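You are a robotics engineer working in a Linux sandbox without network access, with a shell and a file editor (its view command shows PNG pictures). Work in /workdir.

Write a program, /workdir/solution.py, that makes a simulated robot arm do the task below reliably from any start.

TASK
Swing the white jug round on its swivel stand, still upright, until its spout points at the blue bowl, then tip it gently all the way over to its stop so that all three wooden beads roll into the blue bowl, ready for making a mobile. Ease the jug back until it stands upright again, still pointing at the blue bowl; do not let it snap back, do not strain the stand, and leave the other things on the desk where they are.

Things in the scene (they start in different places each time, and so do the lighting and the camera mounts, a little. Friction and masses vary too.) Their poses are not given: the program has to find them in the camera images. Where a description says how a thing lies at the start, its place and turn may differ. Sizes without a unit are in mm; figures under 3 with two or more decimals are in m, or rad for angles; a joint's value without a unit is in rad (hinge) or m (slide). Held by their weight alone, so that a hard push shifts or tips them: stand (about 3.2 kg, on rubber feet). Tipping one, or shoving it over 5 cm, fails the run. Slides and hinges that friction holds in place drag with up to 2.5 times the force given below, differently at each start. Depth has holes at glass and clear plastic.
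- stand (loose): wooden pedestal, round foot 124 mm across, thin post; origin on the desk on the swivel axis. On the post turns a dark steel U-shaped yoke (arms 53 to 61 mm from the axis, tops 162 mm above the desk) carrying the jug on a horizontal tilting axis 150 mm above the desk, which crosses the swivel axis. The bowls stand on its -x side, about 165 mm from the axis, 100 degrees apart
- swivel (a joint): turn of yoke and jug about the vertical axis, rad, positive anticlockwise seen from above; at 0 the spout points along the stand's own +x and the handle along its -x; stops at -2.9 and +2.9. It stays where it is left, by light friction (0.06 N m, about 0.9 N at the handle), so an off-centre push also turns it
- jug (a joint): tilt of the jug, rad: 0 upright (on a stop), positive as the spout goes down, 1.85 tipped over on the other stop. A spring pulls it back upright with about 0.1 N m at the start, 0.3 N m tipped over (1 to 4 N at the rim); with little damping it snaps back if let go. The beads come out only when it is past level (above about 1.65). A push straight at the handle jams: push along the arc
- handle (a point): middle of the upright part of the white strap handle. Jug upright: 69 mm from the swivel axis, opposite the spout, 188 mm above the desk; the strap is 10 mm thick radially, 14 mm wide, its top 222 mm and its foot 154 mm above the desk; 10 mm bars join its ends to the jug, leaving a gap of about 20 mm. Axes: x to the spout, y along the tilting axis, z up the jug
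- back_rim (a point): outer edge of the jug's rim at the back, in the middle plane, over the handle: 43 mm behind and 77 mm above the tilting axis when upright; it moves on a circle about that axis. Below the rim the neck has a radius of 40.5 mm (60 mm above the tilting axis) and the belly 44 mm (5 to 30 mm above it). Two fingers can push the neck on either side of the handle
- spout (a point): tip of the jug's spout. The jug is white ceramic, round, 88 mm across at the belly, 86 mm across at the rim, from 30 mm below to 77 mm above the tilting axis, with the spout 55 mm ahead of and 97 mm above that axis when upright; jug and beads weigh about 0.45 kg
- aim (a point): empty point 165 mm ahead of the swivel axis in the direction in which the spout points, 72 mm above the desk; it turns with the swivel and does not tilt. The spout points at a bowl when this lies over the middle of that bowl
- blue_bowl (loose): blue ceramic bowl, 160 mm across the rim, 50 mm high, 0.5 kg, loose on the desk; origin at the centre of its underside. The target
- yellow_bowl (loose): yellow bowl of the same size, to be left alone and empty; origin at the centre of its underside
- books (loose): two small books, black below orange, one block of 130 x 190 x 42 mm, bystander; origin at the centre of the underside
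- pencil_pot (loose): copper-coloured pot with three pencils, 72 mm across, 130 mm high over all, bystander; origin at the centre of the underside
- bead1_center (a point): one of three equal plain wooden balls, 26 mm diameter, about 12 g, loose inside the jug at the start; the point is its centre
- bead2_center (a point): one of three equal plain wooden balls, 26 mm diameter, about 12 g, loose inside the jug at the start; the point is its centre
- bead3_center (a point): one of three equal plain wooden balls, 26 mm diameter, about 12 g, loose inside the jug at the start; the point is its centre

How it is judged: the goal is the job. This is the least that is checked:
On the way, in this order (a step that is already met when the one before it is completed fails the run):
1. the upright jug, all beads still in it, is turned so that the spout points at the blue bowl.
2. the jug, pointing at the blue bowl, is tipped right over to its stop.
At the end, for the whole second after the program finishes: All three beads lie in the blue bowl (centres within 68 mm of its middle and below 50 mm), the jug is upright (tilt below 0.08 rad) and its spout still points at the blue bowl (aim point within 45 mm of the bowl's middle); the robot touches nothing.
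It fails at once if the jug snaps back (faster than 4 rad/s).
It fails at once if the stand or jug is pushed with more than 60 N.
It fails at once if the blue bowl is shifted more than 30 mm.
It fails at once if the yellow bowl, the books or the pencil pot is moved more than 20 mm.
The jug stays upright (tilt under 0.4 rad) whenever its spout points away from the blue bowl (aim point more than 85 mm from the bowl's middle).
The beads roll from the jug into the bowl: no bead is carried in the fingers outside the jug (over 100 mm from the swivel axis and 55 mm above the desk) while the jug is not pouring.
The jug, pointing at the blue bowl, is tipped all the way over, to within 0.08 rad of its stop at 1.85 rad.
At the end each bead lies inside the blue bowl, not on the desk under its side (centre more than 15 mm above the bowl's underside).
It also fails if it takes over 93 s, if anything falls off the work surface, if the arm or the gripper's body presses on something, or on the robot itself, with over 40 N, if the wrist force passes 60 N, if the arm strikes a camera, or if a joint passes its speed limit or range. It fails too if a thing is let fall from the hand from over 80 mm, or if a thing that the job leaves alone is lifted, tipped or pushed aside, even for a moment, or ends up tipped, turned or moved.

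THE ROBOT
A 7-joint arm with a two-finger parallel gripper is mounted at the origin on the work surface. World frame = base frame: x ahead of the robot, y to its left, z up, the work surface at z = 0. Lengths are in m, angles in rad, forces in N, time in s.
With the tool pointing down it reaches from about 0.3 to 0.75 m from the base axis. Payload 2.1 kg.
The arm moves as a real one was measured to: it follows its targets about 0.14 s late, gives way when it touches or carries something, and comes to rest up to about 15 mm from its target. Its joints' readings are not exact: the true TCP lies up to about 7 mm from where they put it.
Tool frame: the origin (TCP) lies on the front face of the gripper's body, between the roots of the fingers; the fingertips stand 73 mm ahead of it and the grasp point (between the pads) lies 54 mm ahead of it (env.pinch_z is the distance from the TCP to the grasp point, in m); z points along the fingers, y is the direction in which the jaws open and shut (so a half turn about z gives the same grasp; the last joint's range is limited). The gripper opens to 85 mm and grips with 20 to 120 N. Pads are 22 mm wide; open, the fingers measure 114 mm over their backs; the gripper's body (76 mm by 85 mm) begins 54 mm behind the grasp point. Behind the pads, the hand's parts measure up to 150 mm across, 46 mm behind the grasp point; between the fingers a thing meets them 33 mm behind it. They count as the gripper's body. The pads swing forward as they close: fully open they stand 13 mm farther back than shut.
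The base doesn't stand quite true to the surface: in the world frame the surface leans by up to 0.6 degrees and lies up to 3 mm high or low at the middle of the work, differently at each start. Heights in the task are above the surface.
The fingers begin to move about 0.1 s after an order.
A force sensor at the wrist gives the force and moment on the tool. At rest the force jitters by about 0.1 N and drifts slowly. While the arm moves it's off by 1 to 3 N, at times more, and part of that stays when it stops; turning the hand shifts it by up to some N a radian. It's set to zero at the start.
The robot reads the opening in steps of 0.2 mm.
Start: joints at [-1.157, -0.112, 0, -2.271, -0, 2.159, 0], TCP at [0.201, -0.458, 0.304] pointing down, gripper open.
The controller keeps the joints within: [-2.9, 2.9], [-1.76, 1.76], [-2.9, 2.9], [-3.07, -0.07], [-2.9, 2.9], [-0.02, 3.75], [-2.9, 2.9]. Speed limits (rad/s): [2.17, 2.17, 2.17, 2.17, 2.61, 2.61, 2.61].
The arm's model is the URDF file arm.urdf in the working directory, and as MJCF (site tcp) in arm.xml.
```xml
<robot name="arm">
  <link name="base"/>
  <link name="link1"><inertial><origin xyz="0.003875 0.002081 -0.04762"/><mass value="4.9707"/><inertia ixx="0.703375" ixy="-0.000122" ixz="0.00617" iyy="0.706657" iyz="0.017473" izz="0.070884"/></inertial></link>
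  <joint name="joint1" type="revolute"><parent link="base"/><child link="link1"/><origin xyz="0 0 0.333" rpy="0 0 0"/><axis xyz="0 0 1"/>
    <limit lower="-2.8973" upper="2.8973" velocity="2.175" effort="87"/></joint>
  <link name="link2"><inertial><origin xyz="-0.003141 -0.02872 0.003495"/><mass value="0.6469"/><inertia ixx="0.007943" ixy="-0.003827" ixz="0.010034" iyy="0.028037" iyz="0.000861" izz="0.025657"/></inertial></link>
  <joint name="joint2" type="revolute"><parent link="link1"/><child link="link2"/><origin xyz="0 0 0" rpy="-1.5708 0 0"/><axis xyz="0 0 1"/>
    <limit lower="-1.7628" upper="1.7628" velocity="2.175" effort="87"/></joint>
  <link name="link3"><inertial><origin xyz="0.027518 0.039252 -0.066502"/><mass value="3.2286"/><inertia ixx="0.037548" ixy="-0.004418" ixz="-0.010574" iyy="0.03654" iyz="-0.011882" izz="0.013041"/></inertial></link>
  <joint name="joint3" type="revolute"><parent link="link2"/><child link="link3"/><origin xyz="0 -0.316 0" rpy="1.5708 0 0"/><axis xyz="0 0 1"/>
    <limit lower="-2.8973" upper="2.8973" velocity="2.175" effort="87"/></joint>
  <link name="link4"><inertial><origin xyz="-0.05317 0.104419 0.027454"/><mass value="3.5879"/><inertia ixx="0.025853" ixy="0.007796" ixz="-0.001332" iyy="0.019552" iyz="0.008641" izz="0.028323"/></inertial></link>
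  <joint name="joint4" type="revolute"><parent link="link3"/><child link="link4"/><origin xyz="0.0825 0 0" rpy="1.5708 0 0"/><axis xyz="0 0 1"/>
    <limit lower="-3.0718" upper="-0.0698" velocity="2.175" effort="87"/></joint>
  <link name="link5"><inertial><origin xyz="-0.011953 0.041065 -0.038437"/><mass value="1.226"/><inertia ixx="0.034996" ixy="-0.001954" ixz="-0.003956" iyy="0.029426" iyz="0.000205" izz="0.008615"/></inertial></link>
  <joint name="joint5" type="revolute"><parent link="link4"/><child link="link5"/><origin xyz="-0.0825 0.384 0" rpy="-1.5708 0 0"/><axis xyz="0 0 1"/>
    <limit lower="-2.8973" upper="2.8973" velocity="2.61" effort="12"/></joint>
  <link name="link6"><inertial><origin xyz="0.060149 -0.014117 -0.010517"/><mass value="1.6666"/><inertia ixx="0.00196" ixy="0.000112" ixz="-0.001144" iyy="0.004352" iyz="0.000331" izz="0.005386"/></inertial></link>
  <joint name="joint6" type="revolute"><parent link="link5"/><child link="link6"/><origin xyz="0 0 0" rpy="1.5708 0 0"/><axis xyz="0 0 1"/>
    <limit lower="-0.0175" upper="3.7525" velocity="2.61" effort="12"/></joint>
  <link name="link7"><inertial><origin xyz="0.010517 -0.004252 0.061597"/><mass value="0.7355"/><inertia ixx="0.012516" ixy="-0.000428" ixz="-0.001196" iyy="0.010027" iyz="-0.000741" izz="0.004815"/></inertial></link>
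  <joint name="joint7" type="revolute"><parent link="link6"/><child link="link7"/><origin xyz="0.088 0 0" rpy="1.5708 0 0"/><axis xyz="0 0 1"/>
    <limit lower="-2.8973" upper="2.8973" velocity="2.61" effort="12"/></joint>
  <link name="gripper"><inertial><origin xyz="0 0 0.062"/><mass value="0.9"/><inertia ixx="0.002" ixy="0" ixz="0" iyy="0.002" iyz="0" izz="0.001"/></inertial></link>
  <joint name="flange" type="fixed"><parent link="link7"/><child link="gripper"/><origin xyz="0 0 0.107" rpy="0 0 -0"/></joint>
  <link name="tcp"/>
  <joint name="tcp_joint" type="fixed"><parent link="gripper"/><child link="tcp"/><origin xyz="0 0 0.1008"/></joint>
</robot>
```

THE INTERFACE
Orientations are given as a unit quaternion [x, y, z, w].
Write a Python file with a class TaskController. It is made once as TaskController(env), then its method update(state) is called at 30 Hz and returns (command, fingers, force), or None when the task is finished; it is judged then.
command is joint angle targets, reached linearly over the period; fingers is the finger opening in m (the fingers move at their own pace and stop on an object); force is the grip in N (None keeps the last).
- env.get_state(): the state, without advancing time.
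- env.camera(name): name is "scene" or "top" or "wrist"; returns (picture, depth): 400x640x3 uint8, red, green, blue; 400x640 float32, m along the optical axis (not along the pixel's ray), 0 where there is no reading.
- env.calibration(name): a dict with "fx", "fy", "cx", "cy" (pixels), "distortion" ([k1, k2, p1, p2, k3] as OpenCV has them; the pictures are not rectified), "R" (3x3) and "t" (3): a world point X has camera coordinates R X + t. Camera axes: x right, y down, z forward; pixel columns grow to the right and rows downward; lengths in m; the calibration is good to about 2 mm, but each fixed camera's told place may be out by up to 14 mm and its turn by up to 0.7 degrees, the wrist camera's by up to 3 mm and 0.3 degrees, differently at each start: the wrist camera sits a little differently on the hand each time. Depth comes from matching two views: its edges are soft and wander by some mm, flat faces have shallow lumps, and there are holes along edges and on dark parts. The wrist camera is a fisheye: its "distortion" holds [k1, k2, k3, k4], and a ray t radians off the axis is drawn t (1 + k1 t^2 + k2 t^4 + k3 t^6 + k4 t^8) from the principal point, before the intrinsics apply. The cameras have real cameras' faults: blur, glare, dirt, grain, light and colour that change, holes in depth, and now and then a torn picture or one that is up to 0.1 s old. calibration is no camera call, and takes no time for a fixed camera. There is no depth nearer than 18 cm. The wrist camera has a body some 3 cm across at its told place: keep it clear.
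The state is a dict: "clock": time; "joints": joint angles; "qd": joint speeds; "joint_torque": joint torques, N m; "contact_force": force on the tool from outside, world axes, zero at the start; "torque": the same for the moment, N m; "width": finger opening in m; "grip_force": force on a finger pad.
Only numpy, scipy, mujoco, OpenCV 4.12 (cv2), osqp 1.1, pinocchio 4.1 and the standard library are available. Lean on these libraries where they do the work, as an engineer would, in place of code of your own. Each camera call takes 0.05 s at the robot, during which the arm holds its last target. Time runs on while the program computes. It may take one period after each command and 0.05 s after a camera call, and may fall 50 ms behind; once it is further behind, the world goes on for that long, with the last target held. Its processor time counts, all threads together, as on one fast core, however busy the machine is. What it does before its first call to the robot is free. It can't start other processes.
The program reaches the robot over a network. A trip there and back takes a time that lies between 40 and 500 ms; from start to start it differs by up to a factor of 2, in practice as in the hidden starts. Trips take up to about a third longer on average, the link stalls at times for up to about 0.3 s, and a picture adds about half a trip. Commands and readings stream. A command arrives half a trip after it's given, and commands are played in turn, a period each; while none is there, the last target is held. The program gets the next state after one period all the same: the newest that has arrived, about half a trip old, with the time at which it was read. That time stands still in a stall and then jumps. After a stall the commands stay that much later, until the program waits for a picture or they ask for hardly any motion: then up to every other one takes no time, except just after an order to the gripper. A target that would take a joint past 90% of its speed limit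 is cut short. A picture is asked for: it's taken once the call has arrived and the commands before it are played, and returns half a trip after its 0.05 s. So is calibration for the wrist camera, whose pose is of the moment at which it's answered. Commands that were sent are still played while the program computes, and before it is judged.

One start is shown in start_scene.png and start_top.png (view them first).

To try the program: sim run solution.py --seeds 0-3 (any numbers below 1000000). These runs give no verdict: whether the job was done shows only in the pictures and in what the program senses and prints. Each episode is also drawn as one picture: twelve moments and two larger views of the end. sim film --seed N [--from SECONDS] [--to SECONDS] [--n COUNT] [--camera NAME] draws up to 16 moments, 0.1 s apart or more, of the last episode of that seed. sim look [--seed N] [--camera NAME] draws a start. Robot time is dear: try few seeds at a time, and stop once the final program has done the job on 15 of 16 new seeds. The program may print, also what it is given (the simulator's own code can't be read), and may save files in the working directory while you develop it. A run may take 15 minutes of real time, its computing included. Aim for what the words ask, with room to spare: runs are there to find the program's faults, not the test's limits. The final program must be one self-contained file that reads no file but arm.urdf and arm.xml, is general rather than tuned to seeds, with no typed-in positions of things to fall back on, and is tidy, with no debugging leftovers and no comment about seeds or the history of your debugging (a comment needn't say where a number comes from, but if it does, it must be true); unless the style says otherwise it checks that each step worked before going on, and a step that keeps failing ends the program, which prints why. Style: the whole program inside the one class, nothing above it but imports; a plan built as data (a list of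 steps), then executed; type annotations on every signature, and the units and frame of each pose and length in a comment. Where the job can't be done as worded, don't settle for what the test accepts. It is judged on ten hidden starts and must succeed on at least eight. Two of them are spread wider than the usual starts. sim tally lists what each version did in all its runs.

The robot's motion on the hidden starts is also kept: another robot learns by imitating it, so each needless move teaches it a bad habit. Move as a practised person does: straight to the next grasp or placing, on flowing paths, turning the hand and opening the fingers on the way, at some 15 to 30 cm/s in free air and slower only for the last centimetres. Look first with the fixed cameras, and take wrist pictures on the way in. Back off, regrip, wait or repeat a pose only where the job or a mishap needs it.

```bash
cd /workdir; ls -la; cat arm.xml; sim --help; nproc; python -V
```

View /workdir/start_scene.png

View /workdir/start_top.png

```text
total 744
drwxr-xr-x  3 agent agent   4096 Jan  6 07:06 .
drwxr-xr-x 23 root  root    4096 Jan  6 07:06 ..
-rw-r--r--  1 agent agent   3563 Jan  1  1970 arm.urdf
-rw-r--r--  1 agent agent   2529 Jan  1  1970 arm.xml
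drwxr-xr-x  2 agent agent   4096 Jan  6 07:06 pics
-rw-r--r--  1 agent agent 449729 Jan  1  1970 start_scene.png
-rw-r--r--  1 agent agent 288786 Jan  1  1970 start_top.png
<mujoco model="arm">
  <compiler angle="radian" eulerseq="XYZ"/>
  <worldbody>
    <body name="link1" pos="0 0 0.333" euler="0 0 0">
      <joint name="joint1" axis="0 0 1" range="-2.8973 2.8973" armature="0.22"/>
      <inertial pos="0.003875 0.002081 -0.04762" mass="4.9707" fullinertia="0.703375 0.706657 0.070884 -0.000122 0.00617 0.017473"/>
      <body name="link2" pos="0 0 0" euler="-1.5708 0 0">
        <joint name="joint2" axis="0 0 1" range="-1.7628 1.7628" armature="0.194"/>
        <inertial pos="-0.003141 -0.02872 0.003495" mass="0.6469" fullinertia="0.007943 0.028037 0.025657 -0.003827 0.010034 0.000861"/>
        <body name="link3" pos="0 -0.316 0" euler="1.5708 0 0">
          <joint name="joint3" axis="0 0 1" range="-2.8973 2.8973" armature="0.172"/>
          <inertial pos="0.027518 0.039252 -0.066502" mass="3.2286" fullinertia="0.037548 0.03654 0.013041 -0.004418 -0.010574 -0.011882"/>
          <body name="link4" pos="0.0825 0 0" euler="1.5708 0 0">
            <joint name="joint4" axis="0 0 1" range="-3.0718 -0.0698" armature="0.162"/>
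            <inertial pos="-0.05317 0.104419 0.027454" mass="3.5879" fullinertia="0.025853 0.019552 0.028323 0.007796 -0.001332 0.008641"/>
            <body name="link5" pos="-0.0825 0.384 0" euler="-1.5708 0 0">
              <joint name="joint5" axis="0 0 1" range="-2.8973 2.8973" armature="0.018"/>
              <inertial pos="-0.011953 0.041065 -0.038437" mass="1.226" fullinertia="0.034996 0.029426 0.008615 -0.001954 -0.003956 0.000205"/>
              <body name="link6" pos="0 0 0" euler="1.5708 0 0">
                <joint name="joint6" axis="0 0 1" range="-0.0175 3.7525" armature="0.047"/>
                <inertial pos="0.060149 -0.014117 -0.010517" mass="1.6666" fullinertia="0.00196 0.004352 0.005386 0.000112 -0.001144 0.000331"/>
                <body name="link7" pos="0.088 0 0" euler="1.5708 0 0">
                  <joint name="joint7" axis="0 0 1" range="-2.8973 2.8973" armature="0.038"/>
                  <inertial pos="0.010517 -0.004252 0.061597" mass="0.7355" fullinertia="0.012516 0.010027 0.004815 -0.000428 -0.001196 -0.000741"/>
                  <body name="gripper" pos="0 0 0.107" euler="0 0 -0">
                    <inertial pos="0 0 0.062" mass="0.9" diaginertia="0.002 0.002 0.001"/>
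                    <site name="tcp" pos="0 0 0.1008"/>
                  </body>
                </body>
              </body>
            </body>
          </body>
        </body>
      </body>
    </body>
  </worldbody>
</mujoco>usage: sim [-h] {run,look,film,tally} ...

positional arguments:
  {run,look,film,tally}

options:
  -h, --help            show this help message and exit
4
Python 3.13.15
```

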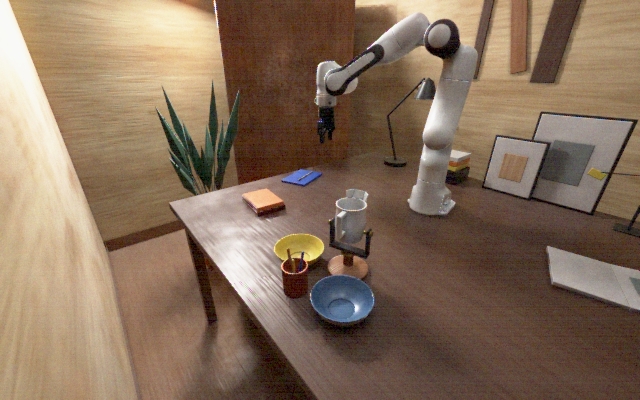

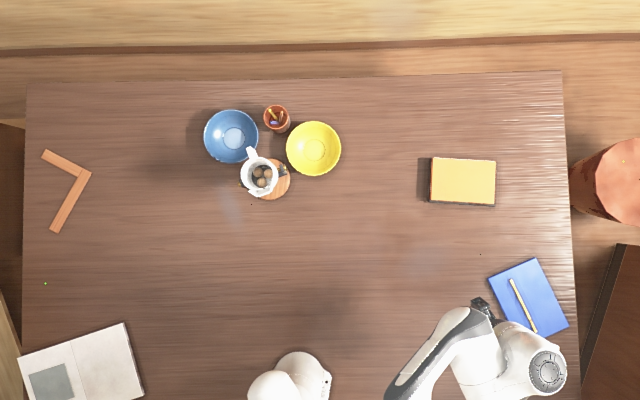

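```bash
cd /workdir; for c in run look film tally; do sim $c --help; done; ls pics; sim look --seed 1; sim look --seed 2 --camera top; sim look --seed 1 --camera wrist; ls pics; python -c "import matplotlib; print('mpl')"; python -c "import mujoco; print(mujoco.__version__)"
```

```text
usage: sim run [-h] [--seeds SEEDS] [--film] program

positional arguments:
  program

options:
  -h, --help     show this help message and exit
  --seeds SEEDS
  --film
usage: sim look [-h] [--seed SEED] [--camera CAMERA]

options:
  -h, --help       show this help message and exit
  --seed SEED
  --camera CAMERA
usage: sim film [-h] [--seed SEED] [--from START] [--to STOP] [--n N]
                [--camera CAMERA]

options:
  -h, --help       show this help message and exit
  --seed SEED
  --from START
  --to STOP
  --n N
  --camera CAMERA
usage: sim tally [-h] [program]

positional arguments:
  program

options:
  -h, --help  show this help message and exit
picture: /workdir/pics/look_1.png
picture: /workdir/pics/look_2.png
picture: /workdir/pics/look_3.png
look_1.png
look_2.png
look_3.png
3.10.0
Traceback (most recent call last):
  File "<string>", line 1, in <module>
    import matplotlib; print('mpl')
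    ^^^^^^^^^^^^^^^^^
ModuleNotFoundError: No module named 'matplotlib'
```

View /workdir/pics/look_1.png

View /workdir/pics/look_2.png

View /workdir/pics/look_3.png

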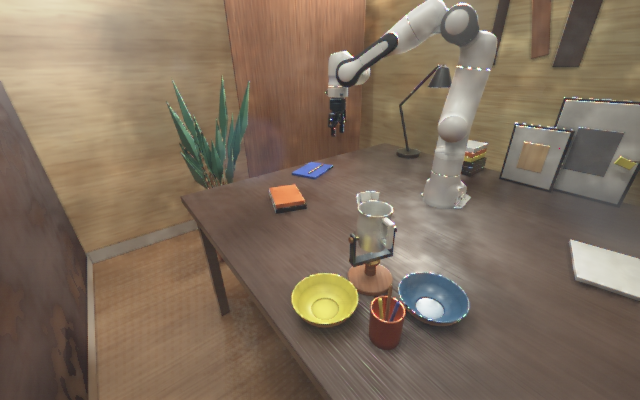

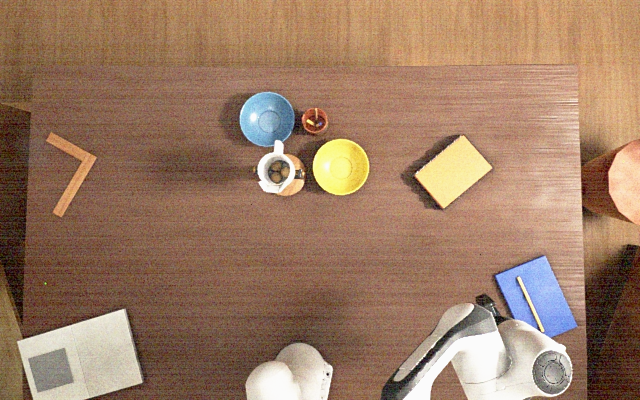

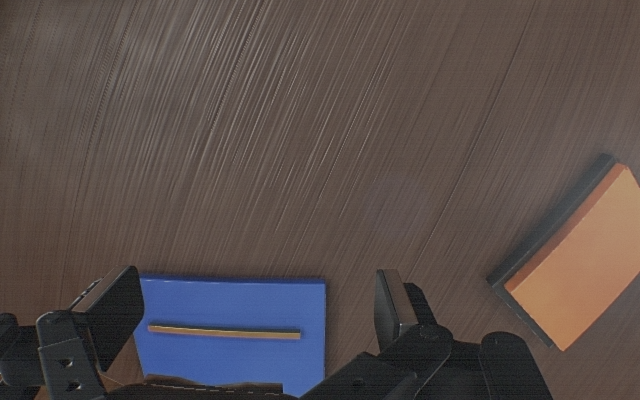

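```bash
cd /workdir; mkdir -p data; cat > capture.py <<'E'
import numpy as np, pickle, time, os
class TaskController:
    def __init__(s, env):
        s.env=env
    def update(s, st):
        e=s.env; d={'st':st,'pinch':e.pinch_z}
        for n in ['top','scene','wrist','top','scene']:
            t0=e.get_state()['clock']
            im,dp=e.camera(n); c=e.calibration(n)
            d.setdefault(n,[]).append((im,dp,c)); print(n,t0,e.get_state()['clock'])
        k=len(os.listdir('/workdir/data'))
        pickle.dump(d,open(f'/workdir/data/cap{k}_{os.getpid()}.pkl','wb'))
        print(k,os.getpid(),st, e.pinch_z)
        for n in ['top','scene','wrist']: print(n,d[n][0][2])
        return None
E
sim run capture.py --seeds 0-7 > cap.log; head -70 cap.log; ls data pics
```

```text
seed 0: ran (1.99 s)
  peaks (forces smoothed over 0.04 s; joint_speed as a share of its limit): {'wrist_N': 0.05, 'joint_speed': 0.0}
  printed:
    top 0.0 0.1
    scene 0.1 0.225
    wrist 0.225 0.4083
    top 0.4083 0.525
    scene 0.525 0.6667
    2 1098 {'clock': 0.0, 'joints': array([-1.15700651e+00, -1.12107857e-01,  2.84823398e-05, -2.27089341e+00,
           -1.40502133e-07,  2.15908214e+00,  1.23131650e-05]), 'qd': array([-0.00159659, -0.00086786, -0.00143131, -0.0005053 ,  0.00072833,
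            0.00232447,  0.00010723]), 'joint_torque': array([-7.23268693e-02, -2.59293748e+01, -1.38727140e-01,  2.24909733e+01,
            5.79539290e-01,  2.46819694e+00, -1.10099893e-02]), 'contact_force': array([0., 0., 0.]), 'torque': array([-0.00143347, -0.00092722, -0.00215617]), 'grip_force': 0.0, 'width': 0.085461} 0.0539
    top {'fx': 474.3, 'fy': 474.3, 'cx': 326.2, 'cy': 172.1, 'distortion': array([ 0.16, -0.22,  0.  ,  0.  ,  0.  ]), 'R': array([[ 0.00541766, -0.99996119, -0.00694816],
           [-0.99776488, -0.00494272, -0.06663936],
           [ 0.06660243,  0.00729366, -0.99775293]]), 't': array([-0.10634519,  0.57140589,  1.39315762])}
    scene {'fx': 275.22222222222223, 'fy': 275.22222222222223, 'cx': 319.5, 'cy': 199.5, 'distortion': array([-0.0033,  0.0014,  0.    ,  0.    ,  0.    ]), 'R': array([[-0.76464907,  0.64420988,  0.01747673],
           [ 0.27065967,  0.34563625, -0.89848702],
           [-0.5848548 , -0.68229702, -0.43865207]]), 't': array([0.48688365, 0.03083946, 1.21606736])}
    wrist {'fx': 419.3, 'fy': 419.0, 'cx': 319.5, 'cy': 199.5, 'distortion': array([-0.012,  0.   ,  0.   ,  0.   ]), 'R': array([[ 9.15726084e-01,  4.01802709e-01, -5.67302589e-04],
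           [ 3.86723674e-01, -8.80975376e-01,  2.72630127e-01],
           [ 1.09043744e-01, -2.49873908e-01, -9.62118751e-01]]), 't': array([-0.02262668, -0.51607358,  0.2429767 ])}
seed 1: ran (2.15 s)
  peaks (forces smoothed over 0.04 s; joint_speed as a share of its limit): {'wrist_N': 0.05, 'joint_speed': 0.0}
  printed:
    top 0.0 0.1083
    scene 0.1083 0.2917
    wrist 0.2917 0.5333
    top 0.5333 0.6833
    scene 0.6833 0.825
    1 1099 {'clock': 0.0, 'joints': array([-1.15699863e+00, -1.12100912e-01,  1.35849588e-06, -2.27090092e+00,
            2.05772460e-06,  2.15910459e+00, -3.31024808e-06]), 'qd': array([-0.00135111, -0.00013839,  0.00185506,  0.00143086,  0.00099138,
            0.0009836 ,  0.00072405]), 'joint_torque': array([ 1.93853195e-01, -2.59705712e+01,  1.58847574e-01,  2.24900908e+01,
            5.96503601e-01,  2.46970162e+00, -1.23411077e-02]), 'contact_force': array([0., 0., 0.]), 'torque': array([ 0.00212773, -0.00486815,  0.00144029]), 'grip_force': 0.0, 'width': 0.085461} 0.0539
    top {'fx': 474.3, 'fy': 474.3, 'cx': 326.2, 'cy': 172.1, 'distortion': array([ 0.16, -0.22,  0.  ,  0.  ,  0.  ]), 'R': array([[ 0.01478143, -0.99973485,  0.01765591],
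           [-0.99797223, -0.01584409, -0.06164727],
           [ 0.06191067, -0.01670887, -0.99794182]]), 't': array([-0.11305877,  0.56282786,  1.36696476])}
    scene {'fx': 275.22222222222223, 'fy': 275.22222222222223, 'cx': 319.5, 'cy': 199.5, 'distortion': array([-0.0033,  0.0014,  0.    ,  0.    ,  0.    ]), 'R': array([[-0.79355808,  0.60836681, -0.01246623],
           [ 0.27910773,  0.34571262, -0.89586922],
           [-0.54070737, -0.71440367, -0.44414292]]), 't': array([ 0.52993821, -0.00261787,  1.19448191])}
    wrist {'fx': 419.3, 'fy': 419.0, 'cx': 319.5, 'cy': 199.5, 'distortion': array([-0.012,  0.   ,  0.   ,  0.   ]), 'R': array([[ 9.15732634e-01,  4.01787783e-01, -5.65462578e-04],
           [ 3.86708628e-01, -8.80981360e-01,  2.72632136e-01],
           [ 1.09042099e-01, -2.49876813e-01, -9.62118183e-01]]), 't': array([-0.02262847, -0.51607383,  0.24297279])}
seed 2: ran (2.2 s)
  peaks (forces smoothed over 0.04 s; joint_speed as a share of its limit): {'wrist_N': 0.05, 'joint_speed': 0.0}
  printed:
    top 0.0 0.2083
    scene 0.2083 0.3417
    wrist 0.3417 0.5833
    top 0.5833 0.7333
    scene 0.7333 0.8667
    0 1100 {'clock': 0.0, 'joints': array([-1.15698795e+00, -1.12100183e-01,  3.04832329e-05, -2.27089414e+00,
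           -6.62158801e-06,  2.15910930e+00,  1.96273241e-06]), 'qd': array([ 0.00103515,  0.00039248,  0.00080209, -0.00194266,  0.0004984 ,
            0.00023918, -0.00012588]), 'joint_torque': array([ -0.13514168, -25.91550167,  -0.22518516,  22.49492897,
             0.58399292,   2.47042271,  -0.02964494]), 'contact_force': array([0., 0., 0.]), 'torque': array([ 0.00053586,  0.00279563, -0.0015226 ]), 'grip_force': 0.0, 'width': 0.085461} 0.0539
    top {'fx': 474.3, 'fy': 474.3, 'cx': 326.2, 'cy': 172.1, 'distortion': array([ 0.16, -0.22,  0.  ,  0.  ,  0.  ]), 'R': array([[ 0.001207  , -0.99930995, -0.03712369],
           [-0.99763782,  0.00134644, -0.06868022],
           [ 0.06868281,  0.0371189 , -0.99694777]]), 't': array([-0.07245871,  0.56534602,  1.37762987])}
    scene {'fx': 275.22222222222223, 'fy': 275.22222222222223, 'cx': 319.5, 'cy': 199.5, 'distortion': array([-0.0033,  0.0014,  0.    ,  0.    ,  0.    ]), 'R': array([[-0.79729789,  0.60310467,  0.02410047],
           [ 0.24141968,  0.35524117, -0.9030616 ],
           [-0.55320214, -0.71419078, -0.42883437]]), 't': array([0.49535017, 0.04282714, 1.19212057])}
    wrist {'fx': 419.3, 'fy': 419.0, 'cx': 319.5, 'cy': 199.5, 'distortion': array([-0.012,  0.   ,  0.   ,  0.   ]), 'R': array([[ 9.15723117e-01,  4.01809471e-01, -5.68266949e-04],
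           [ 3.86730467e-01, -8.80972519e-01,  2.72629724e-01],
           [ 1.09044577e-01, -2.49873107e-01, -9.62118865e-01]]), 't': array([-0.02262725, -0.51606746,  0.24297083])}
seed 3: ran (2.13 s)
  peaks (forces smoothed over 0.04 s; joint_speed as a share of its limit): {'wrist_N': 0.05, 'joint_speed': 0.0}
  printed:
    top 0.0 0.1167
    scene 0.1167 0.275
    wrist 0.275 0.5
    top 0.5 0.65
data:
cap0_1100.pkl
cap1_1099.pkl
cap2_1098.pkl
cap3_1103.pkl
cap4_2075.pkl
cap5_2126.pkl
cap6_2132.pkl
cap7_2129.pkl

pics:
look_1.png
look_2.png
look_3.png
```

```bash
cd /workdir; cat > viz.py <<'E'
import numpy as np, pickle, glob, cv2, mujoco
np.set_printoptions(precision=4,suppress=True)
def cloud(dp,c):
    h,w=dp.shape; u,v=np.meshgrid(np.arange(w),np.arange(h))
    K=np.array([[c['fx'],0,c['cx']],[0,c['fy'],c['cy']],[0,0,1]])
    p=np.stack([u,v],-1).reshape(-1,1,2).astype(np.float64)
    n=(cv2.fisheye.undistortPoints(p,K,c['distortion']) if len(c['distortion'])==4 else cv2.undistortPoints(p,K,c['distortion'])).reshape(h,w,2)
    X=np.dstack([n,np.ones((h,w))])*dp[...,None]
    return (X-c['t'])@c['R']
if __name__=='__main__':
  rows=[]
  for f in sorted(glob.glob('data/cap*')):
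    d=pickle.load(open(f,'rb'))
    im,dp,c=d['top'][0]; P=cloud(dp,c)
    z=cv2.applyColorMap(np.clip((P[...,2]+.02)/.28*255,0,255).astype(np.uint8),cv2.COLORMAP_TURBO); z[dp==0]=0
    im2,dp2,c2=d['scene'][0]; P2=cloud(dp2,c2)
    z2=cv2.applyColorMap(np.clip((P2[...,2]+.02)/.28*255,0,255).astype(np.uint8),cv2.COLORMAP_TURBO); z2[dp2==0]=0
    s=np.s_[60:240,190:390]; s2=np.s_[170:350,270:470]
    rows.append(cv2.resize(np.hstack([im[s][...,::-1],z[s],im2[s2][...,::-1],z2[s2]]),None,fx=2,fy=2,interpolation=cv2.INTER_NEAREST))
    print(-c['R'].T@c['t'],-c2['R'].T@c2['t'])
  cv2.imwrite('pics/a.png',np.vstack(rows[:4]));cv2.imwrite('pics/b.png',np.vstack(rows[4:]))
  m=mujoco.MjModel.from_xml_path('arm.xml'); D=mujoco.MjData(m); D.qpos[:]=d['st']['joints']; mujoco.mj_forward(m,D)
  R=D.site_xmat[0].reshape(3,3);p=D.site_xpos[0]; c=d['wrist'][0][2]
  print(R,p); print('cam in tool',R.T@(-c['R'].T@c['t']-p)); print(R.T@c['R'].T)
E
python viz.py
```

View /workdir/pics/a.png

View /workdir/pics/b.png

```text
[ 0.4695 -0.1243  1.4096] [1.0441 0.5374 0.538 ]
[ 0.4787 -0.0813  1.4008] [1.0671 0.5319 0.5348]
[ 0.4779 -0.1137  1.4274] [1.0752 0.5054 0.5526]
[ 0.4862 -0.123   1.4376] [1.0595 0.542  0.5379]
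[ 0.4926 -0.1086  1.4233] [1.0921 0.5312 0.535 ]
[ 0.4754 -0.1172  1.4293] [1.0912 0.5285 0.5439]
[ 0.4448 -0.1183  1.411 ] [1.0437 0.519  0.5267]
[ 0.4734 -0.1011  1.4061] [1.0829 0.5422 0.5503]
[[ 0.4021 -0.9156  0.0001]
 [-0.9156 -0.4021 -0.0003]
 [ 0.0003  0.     -1.    ]] [ 0.201  -0.4578  0.3041]
cam in tool [-0.0697 -0.0227 -0.0704]
[[ 0.0003  0.9622  0.2723]
 [-1.      0.0002  0.0006]
 [ 0.0006 -0.2723  0.9622]]
```

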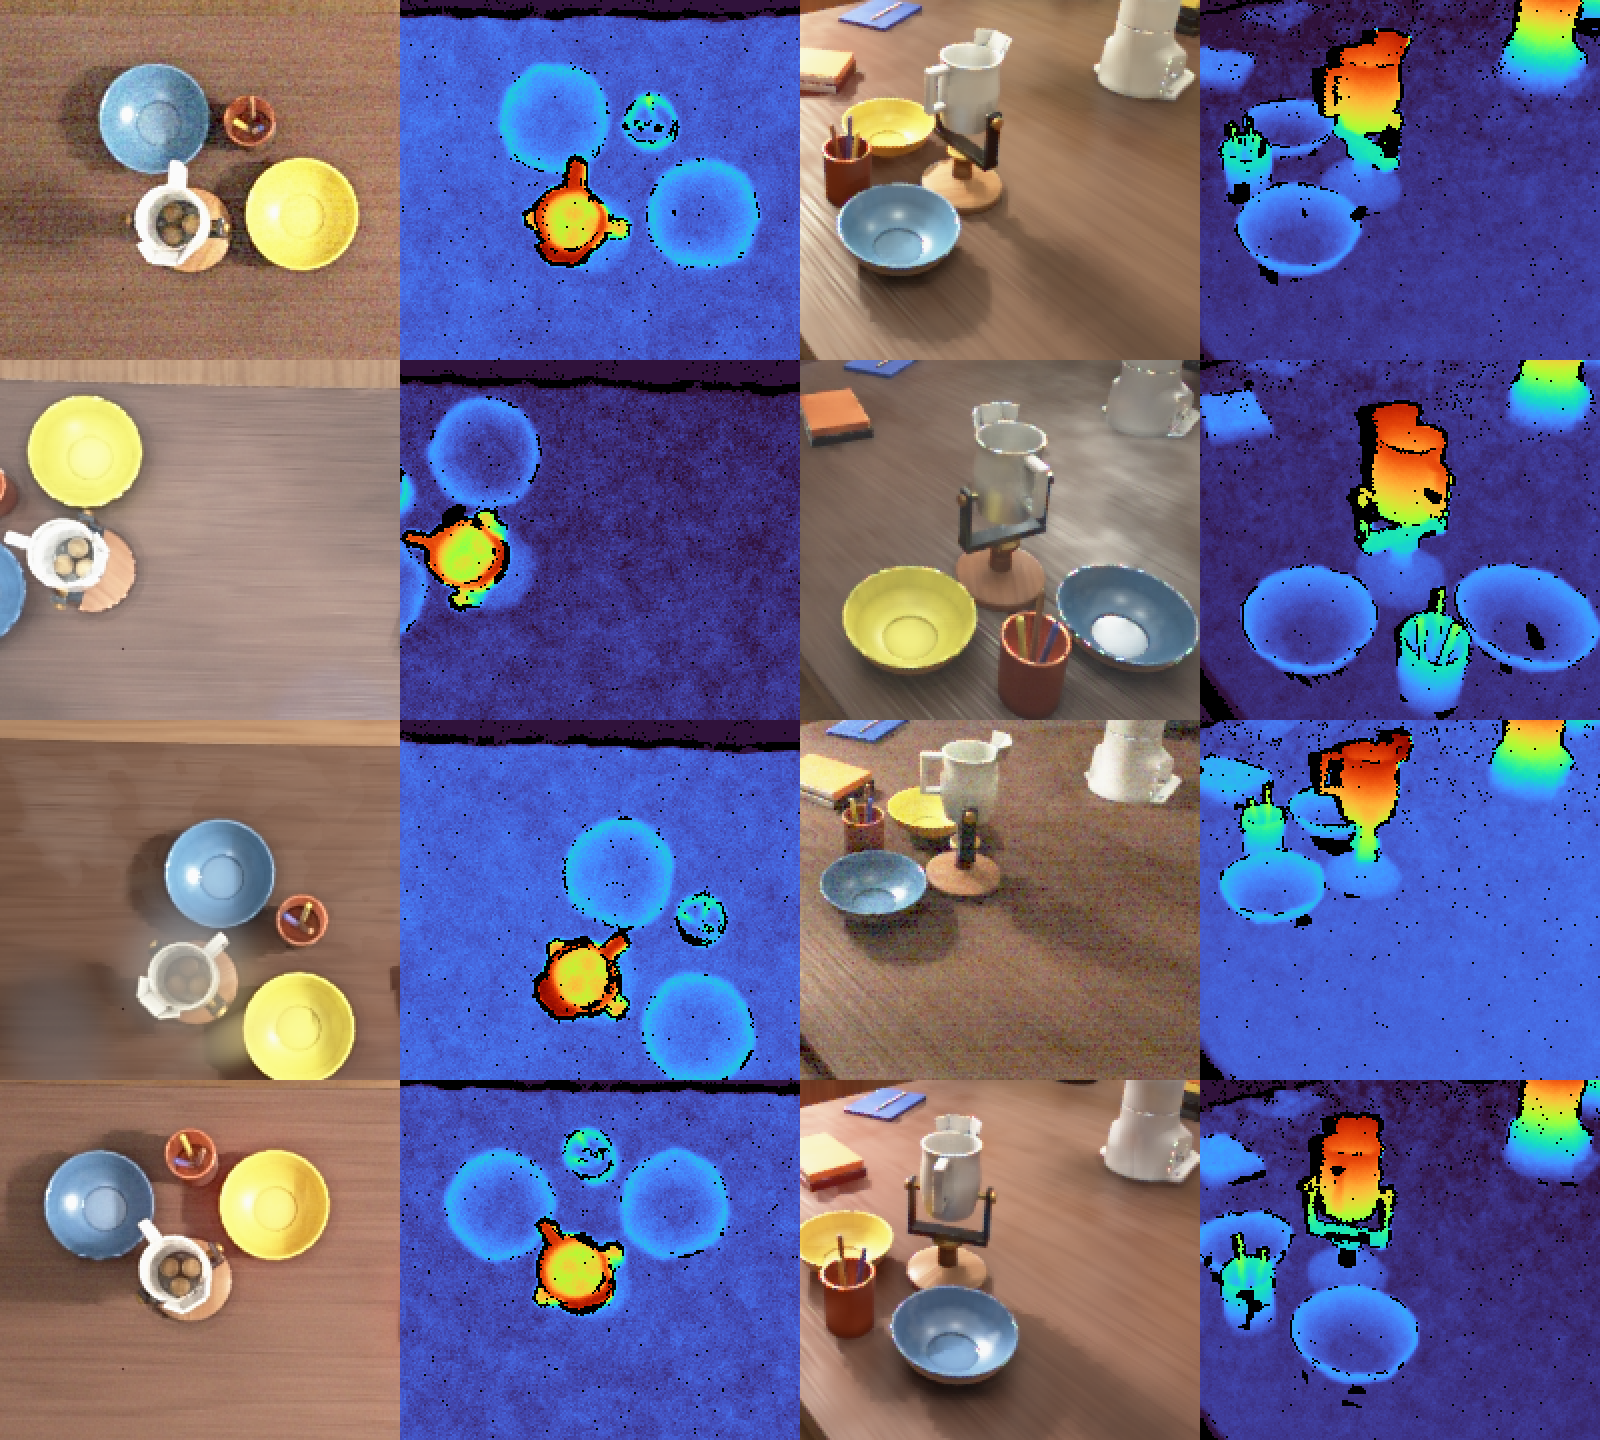

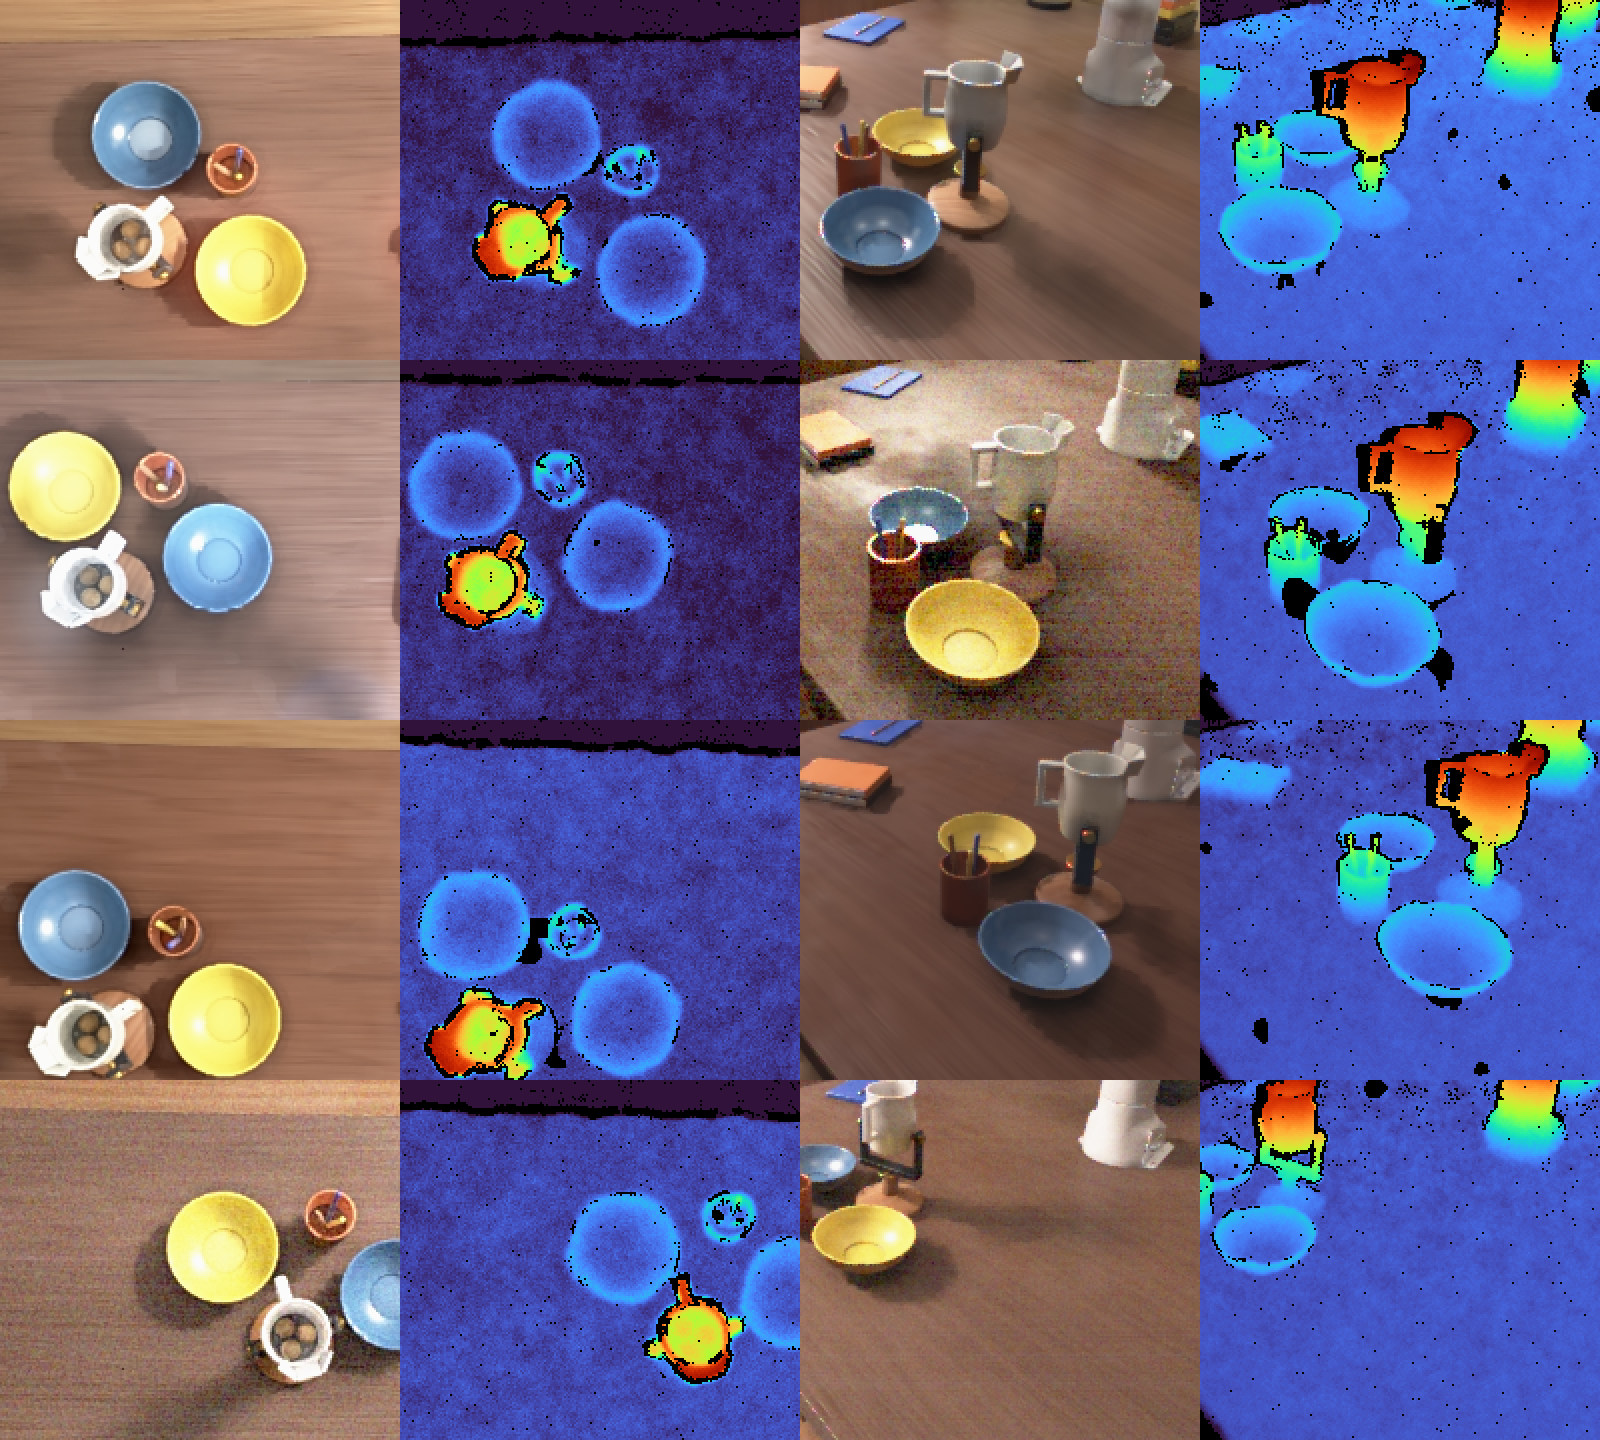

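```bash
cd /workdir; cat > per.py <<'E'
import numpy as np, pickle, glob, cv2, time
from viz import cloud
from scipy.spatial import cKDTree
from scipy.optimize import least_squares
def desk(P,ok):
    Q=P[::4,::4][ok[::4,::4]]; Q=Q[(Q[:,0]>.2)&(Q[:,0]<.8)&(abs(Q[:,1])<.55)&(abs(Q[:,2])<.06)]
    A=np.c_[Q[:,:2],np.ones(len(Q))]; c=np.array([0,0,np.median(Q[:,2])])
    for tol in (.02,.01,.006):
        k=abs(A@c-Q[:,2])<tol; c=np.linalg.lstsq(A[k],Q[k,2],rcond=None)[0]
    return c
def model():
    pts=[]
    for z in np.arange(.05,.0775,.003):
        for a in np.arange(0,2*np.pi,.06): pts.append([.04*np.cos(a),.04*np.sin(a),z])
    for x in np.arange(-.074,-.043,.002):
        for y in np.arange(-.007,.0071,.002): pts.append([x,y,.072])
    for s in np.linspace(0,1,10):
        for y in np.arange(-.02,.0201,.002): pts.append([.04+.015*s-abs(y)*.25,y,.077+.02*s])
    return np.array(pts)+[0,0,.15]
T=cKDTree(model())
def rz(a): return np.array([[np.cos(a),-np.sin(a),0],[np.sin(a),np.cos(a),0],[0,0,1]])
def top(im,dp,c):
    P=cloud(dp,c); ok=dp>0; pl=desk(P,ok); H=P[...,2]-P[...,:2]@pl[:2]-pl[2]
    m=(ok&(H>.2)&(H<.27)).astype(np.uint8)
    n,l,s,_=cv2.connectedComponentsWithStats(cv2.dilate(m,np.ones((5,5))))
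    best=[]
    for i in range(1,n):
        k=(l==i)&(m>0)
        if not 150<k.sum()<3000: continue
        Q=np.c_[P[k][:,:2],H[k]]; c0=np.r_[Q[:,:2].mean(0),0]
        f=lambda p:T.query((Q-p[:3])@rz(p[3]))[0]
        a=min(np.arange(0,6.28,.2),key=lambda a:(f(np.r_[c0,a])**2).mean())
        r=least_squares(f,np.r_[c0,a],loss='soft_l1',f_scale=.003,x_scale=[1,1,1,15],max_nfev=20)
        best.append((np.sqrt((r.fun**2).mean()),r.x,len(Q)))
    best.sort(key=lambda b:b[0])
    return pl,best
if __name__=='__main__':
  for f in sorted(glob.glob('data/cap*')):
    d=pickle.load(open(f,'rb'))
    for cam in ['top','scene']:
      for fr in d[cam]:
        t=time.time(); pl,b=top(*fr); print(f[5:9],cam,pl,[(round(x[0],4),x[1],x[2]) for x in b[:2]],round(time.time()-t,2))
E
python per.py
```

```text
cap0 top [0.0042 0.0104 0.0072] [(np.float64(0.0043), array([ 0.5564,  0.0499, -0.0035,  2.9893]), 318), (np.float64(0.0073), array([0.0231, 0.0001, 0.0111, 3.917 ]), 246)] 0.14
cap0 top [0.0037 0.0101 0.0075] [(np.float64(0.0046), array([ 0.5579,  0.0482, -0.0041,  2.9685]), 337), (np.float64(0.0068), array([0.0233, 0.0009, 0.0121, 0.2808]), 267)] 0.16
cap0 scene [ 0.0006  0.0162 -0.0093] [(np.float64(0.007), array([ 0.5445,  0.051 , -0.0038,  3.2014]), 666), (np.float64(0.0191), array([ 1.4302, -1.8231,  0.0185,  3.3763]), 451)] 1.02
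cap0 scene [ 0.0005  0.0165 -0.0093] [(np.float64(0.0066), array([ 0.5439,  0.0512, -0.0033,  3.1898]), 682), (np.float64(0.0175), array([ 1.4465, -1.7737,  0.0183,  2.9091]), 440)] 1.03
cap1 top [-0.0086  0.0089 -0.0031] [(np.float64(0.01), array([0.0071, 0.0146, 0.0068, 4.265 ]), 157), (np.float64(0.01), array([ 0.5869,  0.1607, -0.0025,  3.0428]), 159)] 0.12
cap1 top [-0.0097  0.0091 -0.0025] [(np.float64(0.0042), array([ 0.5874,  0.1584, -0.0056,  4.3951]), 290), (np.float64(0.0081), array([0.0081, 0.0141, 0.0092, 1.8616]), 162)] 0.12
cap1 scene [-0.0053  0.0045 -0.0062] [(np.float64(0.0052), array([ 0.6045,  0.1435, -0.0047,  4.3603]), 842), (np.float64(0.0223), array([0.0198, 0.0008, 0.0136, 2.8562]), 542)] 0.62
cap1 scene [-0.0052  0.0049 -0.0064] [(np.float64(0.0063), array([ 0.6046,  0.1434, -0.0041,  4.3627]), 888), (np.float64(0.0151), array([ 0.0174, -0.0009,  0.0127,  2.4114]), 531)] 0.64
cap2 top [-0.0048  0.0053  0.0147] [(np.float64(0.0053), array([0.5131, 0.0144, 0.0085, 2.9167]), 198), (np.float64(0.0075), array([0.0162, 0.0011, 0.0078, 4.795 ]), 229)] 0.14
cap2 top [-0.0055  0.0057  0.015 ] [(np.float64(0.0045), array([ 0.5157,  0.0115, -0.0001,  2.1873]), 218), (np.float64(0.0074), array([0.0217, 0.003 , 0.0083, 3.7382]), 242)] 0.14
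cap2 scene [-0.0059  0.0136  0.0137] [(np.float64(0.008), array([ 0.5124,  0.0054, -0.0032,  2.3859]), 540), (np.float64(0.018), array([0.0047, 0.    , 0.0138, 2.6288]), 505)] 0.96
cap2 scene [-0.006   0.014   0.0136] [(np.float64(0.0061), array([ 0.5119,  0.0052, -0.0021,  2.3875]), 551), (np.float64(0.0149), array([ 0.007 , -0.0004,  0.0134,  2.4353]), 518)] 1.0
cap3 top [ 0.0066 -0.0041  0.0006] [(np.float64(0.0046), array([ 0.5779,  0.0128, -0.0045,  3.6832]), 257), (np.float64(0.0098), array([ 0.0172, -0.0102,  0.0161,  4.331 ]), 296)] 0.13
cap3 top [ 0.0064 -0.0041  0.0008] [(np.float64(0.0042), array([ 0.5777,  0.0125, -0.0036,  3.6553]), 268), (np.float64(0.01), array([ 0.0134, -0.0157,  0.0198,  3.1727]), 312)] 0.12
cap3 scene [ 0.0124 -0.0012 -0.0145] [(np.float64(0.0059), array([ 0.581 ,  0.0245, -0.0041,  3.8212]), 655), (np.float64(0.017), array([0.0125, 0.0058, 0.0175, 2.7583]), 563)] 0.92
cap3 scene [ 0.0122 -0.0016 -0.0142] [(np.float64(0.0054), array([ 0.5815,  0.0241, -0.0039,  3.7888]), 666), (np.float64(0.0229), array([0.0094, 0.0046, 0.0177, 2.7244]), 553)] 0.92
cap4 top [-0.0104 -0.0002 -0.0032] [(np.float64(0.0049), array([0.5515, 0.0826, 0.0011, 2.178 ]), 268), (np.float64(0.0072), array([ 0.0605, -0.0471,  0.0071,  0.4437]), 170)] 0.14
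cap4 top [-0.0099 -0.0005 -0.0035] [(np.float64(0.0064), array([0.5497, 0.0855, 0.007 , 2.8046]), 277), (np.float64(0.0077), array([ 0.0619, -0.0466,  0.0084,  0.4895]), 192)] 0.15
cap4 scene [-0.0121 -0.0031  0.021 ] [(np.float64(0.0067), array([ 0.5626,  0.0772, -0.0012,  2.3085]), 645), (np.float64(0.0212), array([ 0.0136, -0.0014,  0.0125,  2.7361]), 471)] 0.63
cap4 scene [-0.0115 -0.0033  0.0207] [(np.float64(0.0063), array([ 0.5631,  0.0768, -0.0027,  2.3033]), 636), (np.float64(0.016), array([ 0.0155, -0.0016,  0.0122,  2.5325]), 470)] 0.88
cap5 top [-0.0013  0.0093 -0.0099] [(np.float64(0.0047), array([ 0.5541,  0.1279, -0.0055,  2.5418]), 343), (np.float64(0.0087), array([0.0136, 0.0025, 0.0128, 4.3284]), 279)] 0.14
cap5 top [-0.0023  0.0093 -0.0095] [(np.float64(0.0053), array([ 0.5544,  0.128 , -0.0039,  2.5272]), 369), (np.float64(0.0088), array([ 0.0087, -0.0021,  0.0159,  3.845 ]), 287)] 0.14
cap5 scene [-0.0054  0.0037  0.0109] [(np.float64(0.0052), array([ 0.561 ,  0.1228, -0.0039,  2.6819]), 761), (np.float64(0.0157), array([ 0.0172, -0.0065,  0.0146,  2.7136]), 513)] 0.65
cap5 scene [-0.0047  0.0035  0.0104] [(np.float64(0.0058), array([ 0.5612,  0.122 , -0.0035,  2.6943]), 700), (np.float64(0.0147), array([ 0.0171, -0.004 ,  0.0159,  2.6192]), 533)] 0.92
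cap6 top [ 0.0134  0.0074 -0.0089] [(np.float64(0.0048), array([ 0.4373,  0.1461, -0.0042,  2.1087]), 459), (np.float64(0.0083), array([ 0.0164, -0.0085,  0.0108,  1.5101]), 215)] 0.14
cap6 top [ 0.0145  0.0082 -0.0094] [(np.float64(0.0047), array([ 0.4369,  0.1455, -0.0035,  2.0803]), 350), (np.float64(0.0089), array([ 0.0146, -0.0095,  0.01  ,  1.4664]), 234)] 0.17
cap6 scene [-0.0026  0.011   0.0059] [(np.float64(0.0073), array([ 0.4295,  0.1591, -0.0018,  2.1761]), 706), (np.float64(0.0153), array([-0.001 ,  0.0132,  0.0156,  2.5847]), 588)] 0.66
cap6 scene [-0.0018  0.011   0.0055] [(np.float64(0.0063), array([ 0.43  ,  0.1589, -0.0022,  2.2002]), 722), (np.float64(0.0151), array([-0.0031,  0.0118,  0.0153,  2.4707]), 591)] 0.66
cap7 top [-0.0041 -0.0049  0.0042] [] 0.04
cap7 top [-0.0045 -0.006   0.0043] [(np.float64(0.0045), array([ 0.5244, -0.1492,  0.0067,  4.12  ]), 152)] 0.07
cap7 scene [-0.0028  0.0037  0.0075] [(np.float64(0.0076), array([ 0.5459, -0.1432, -0.0048,  3.5512]), 435), (np.float64(0.015), array([ 0.0154, -0.0057,  0.0137,  2.688 ]), 488)] 0.7
cap7 scene [-0.0031  0.0038  0.0076] [(np.float64(0.0133), array([ 0.545 , -0.1423, -0.0046,  3.5451]), 453), (np.float64(0.0148), array([ 0.0155, -0.0057,  0.0128,  2.6277]), 471)] 0.6
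```

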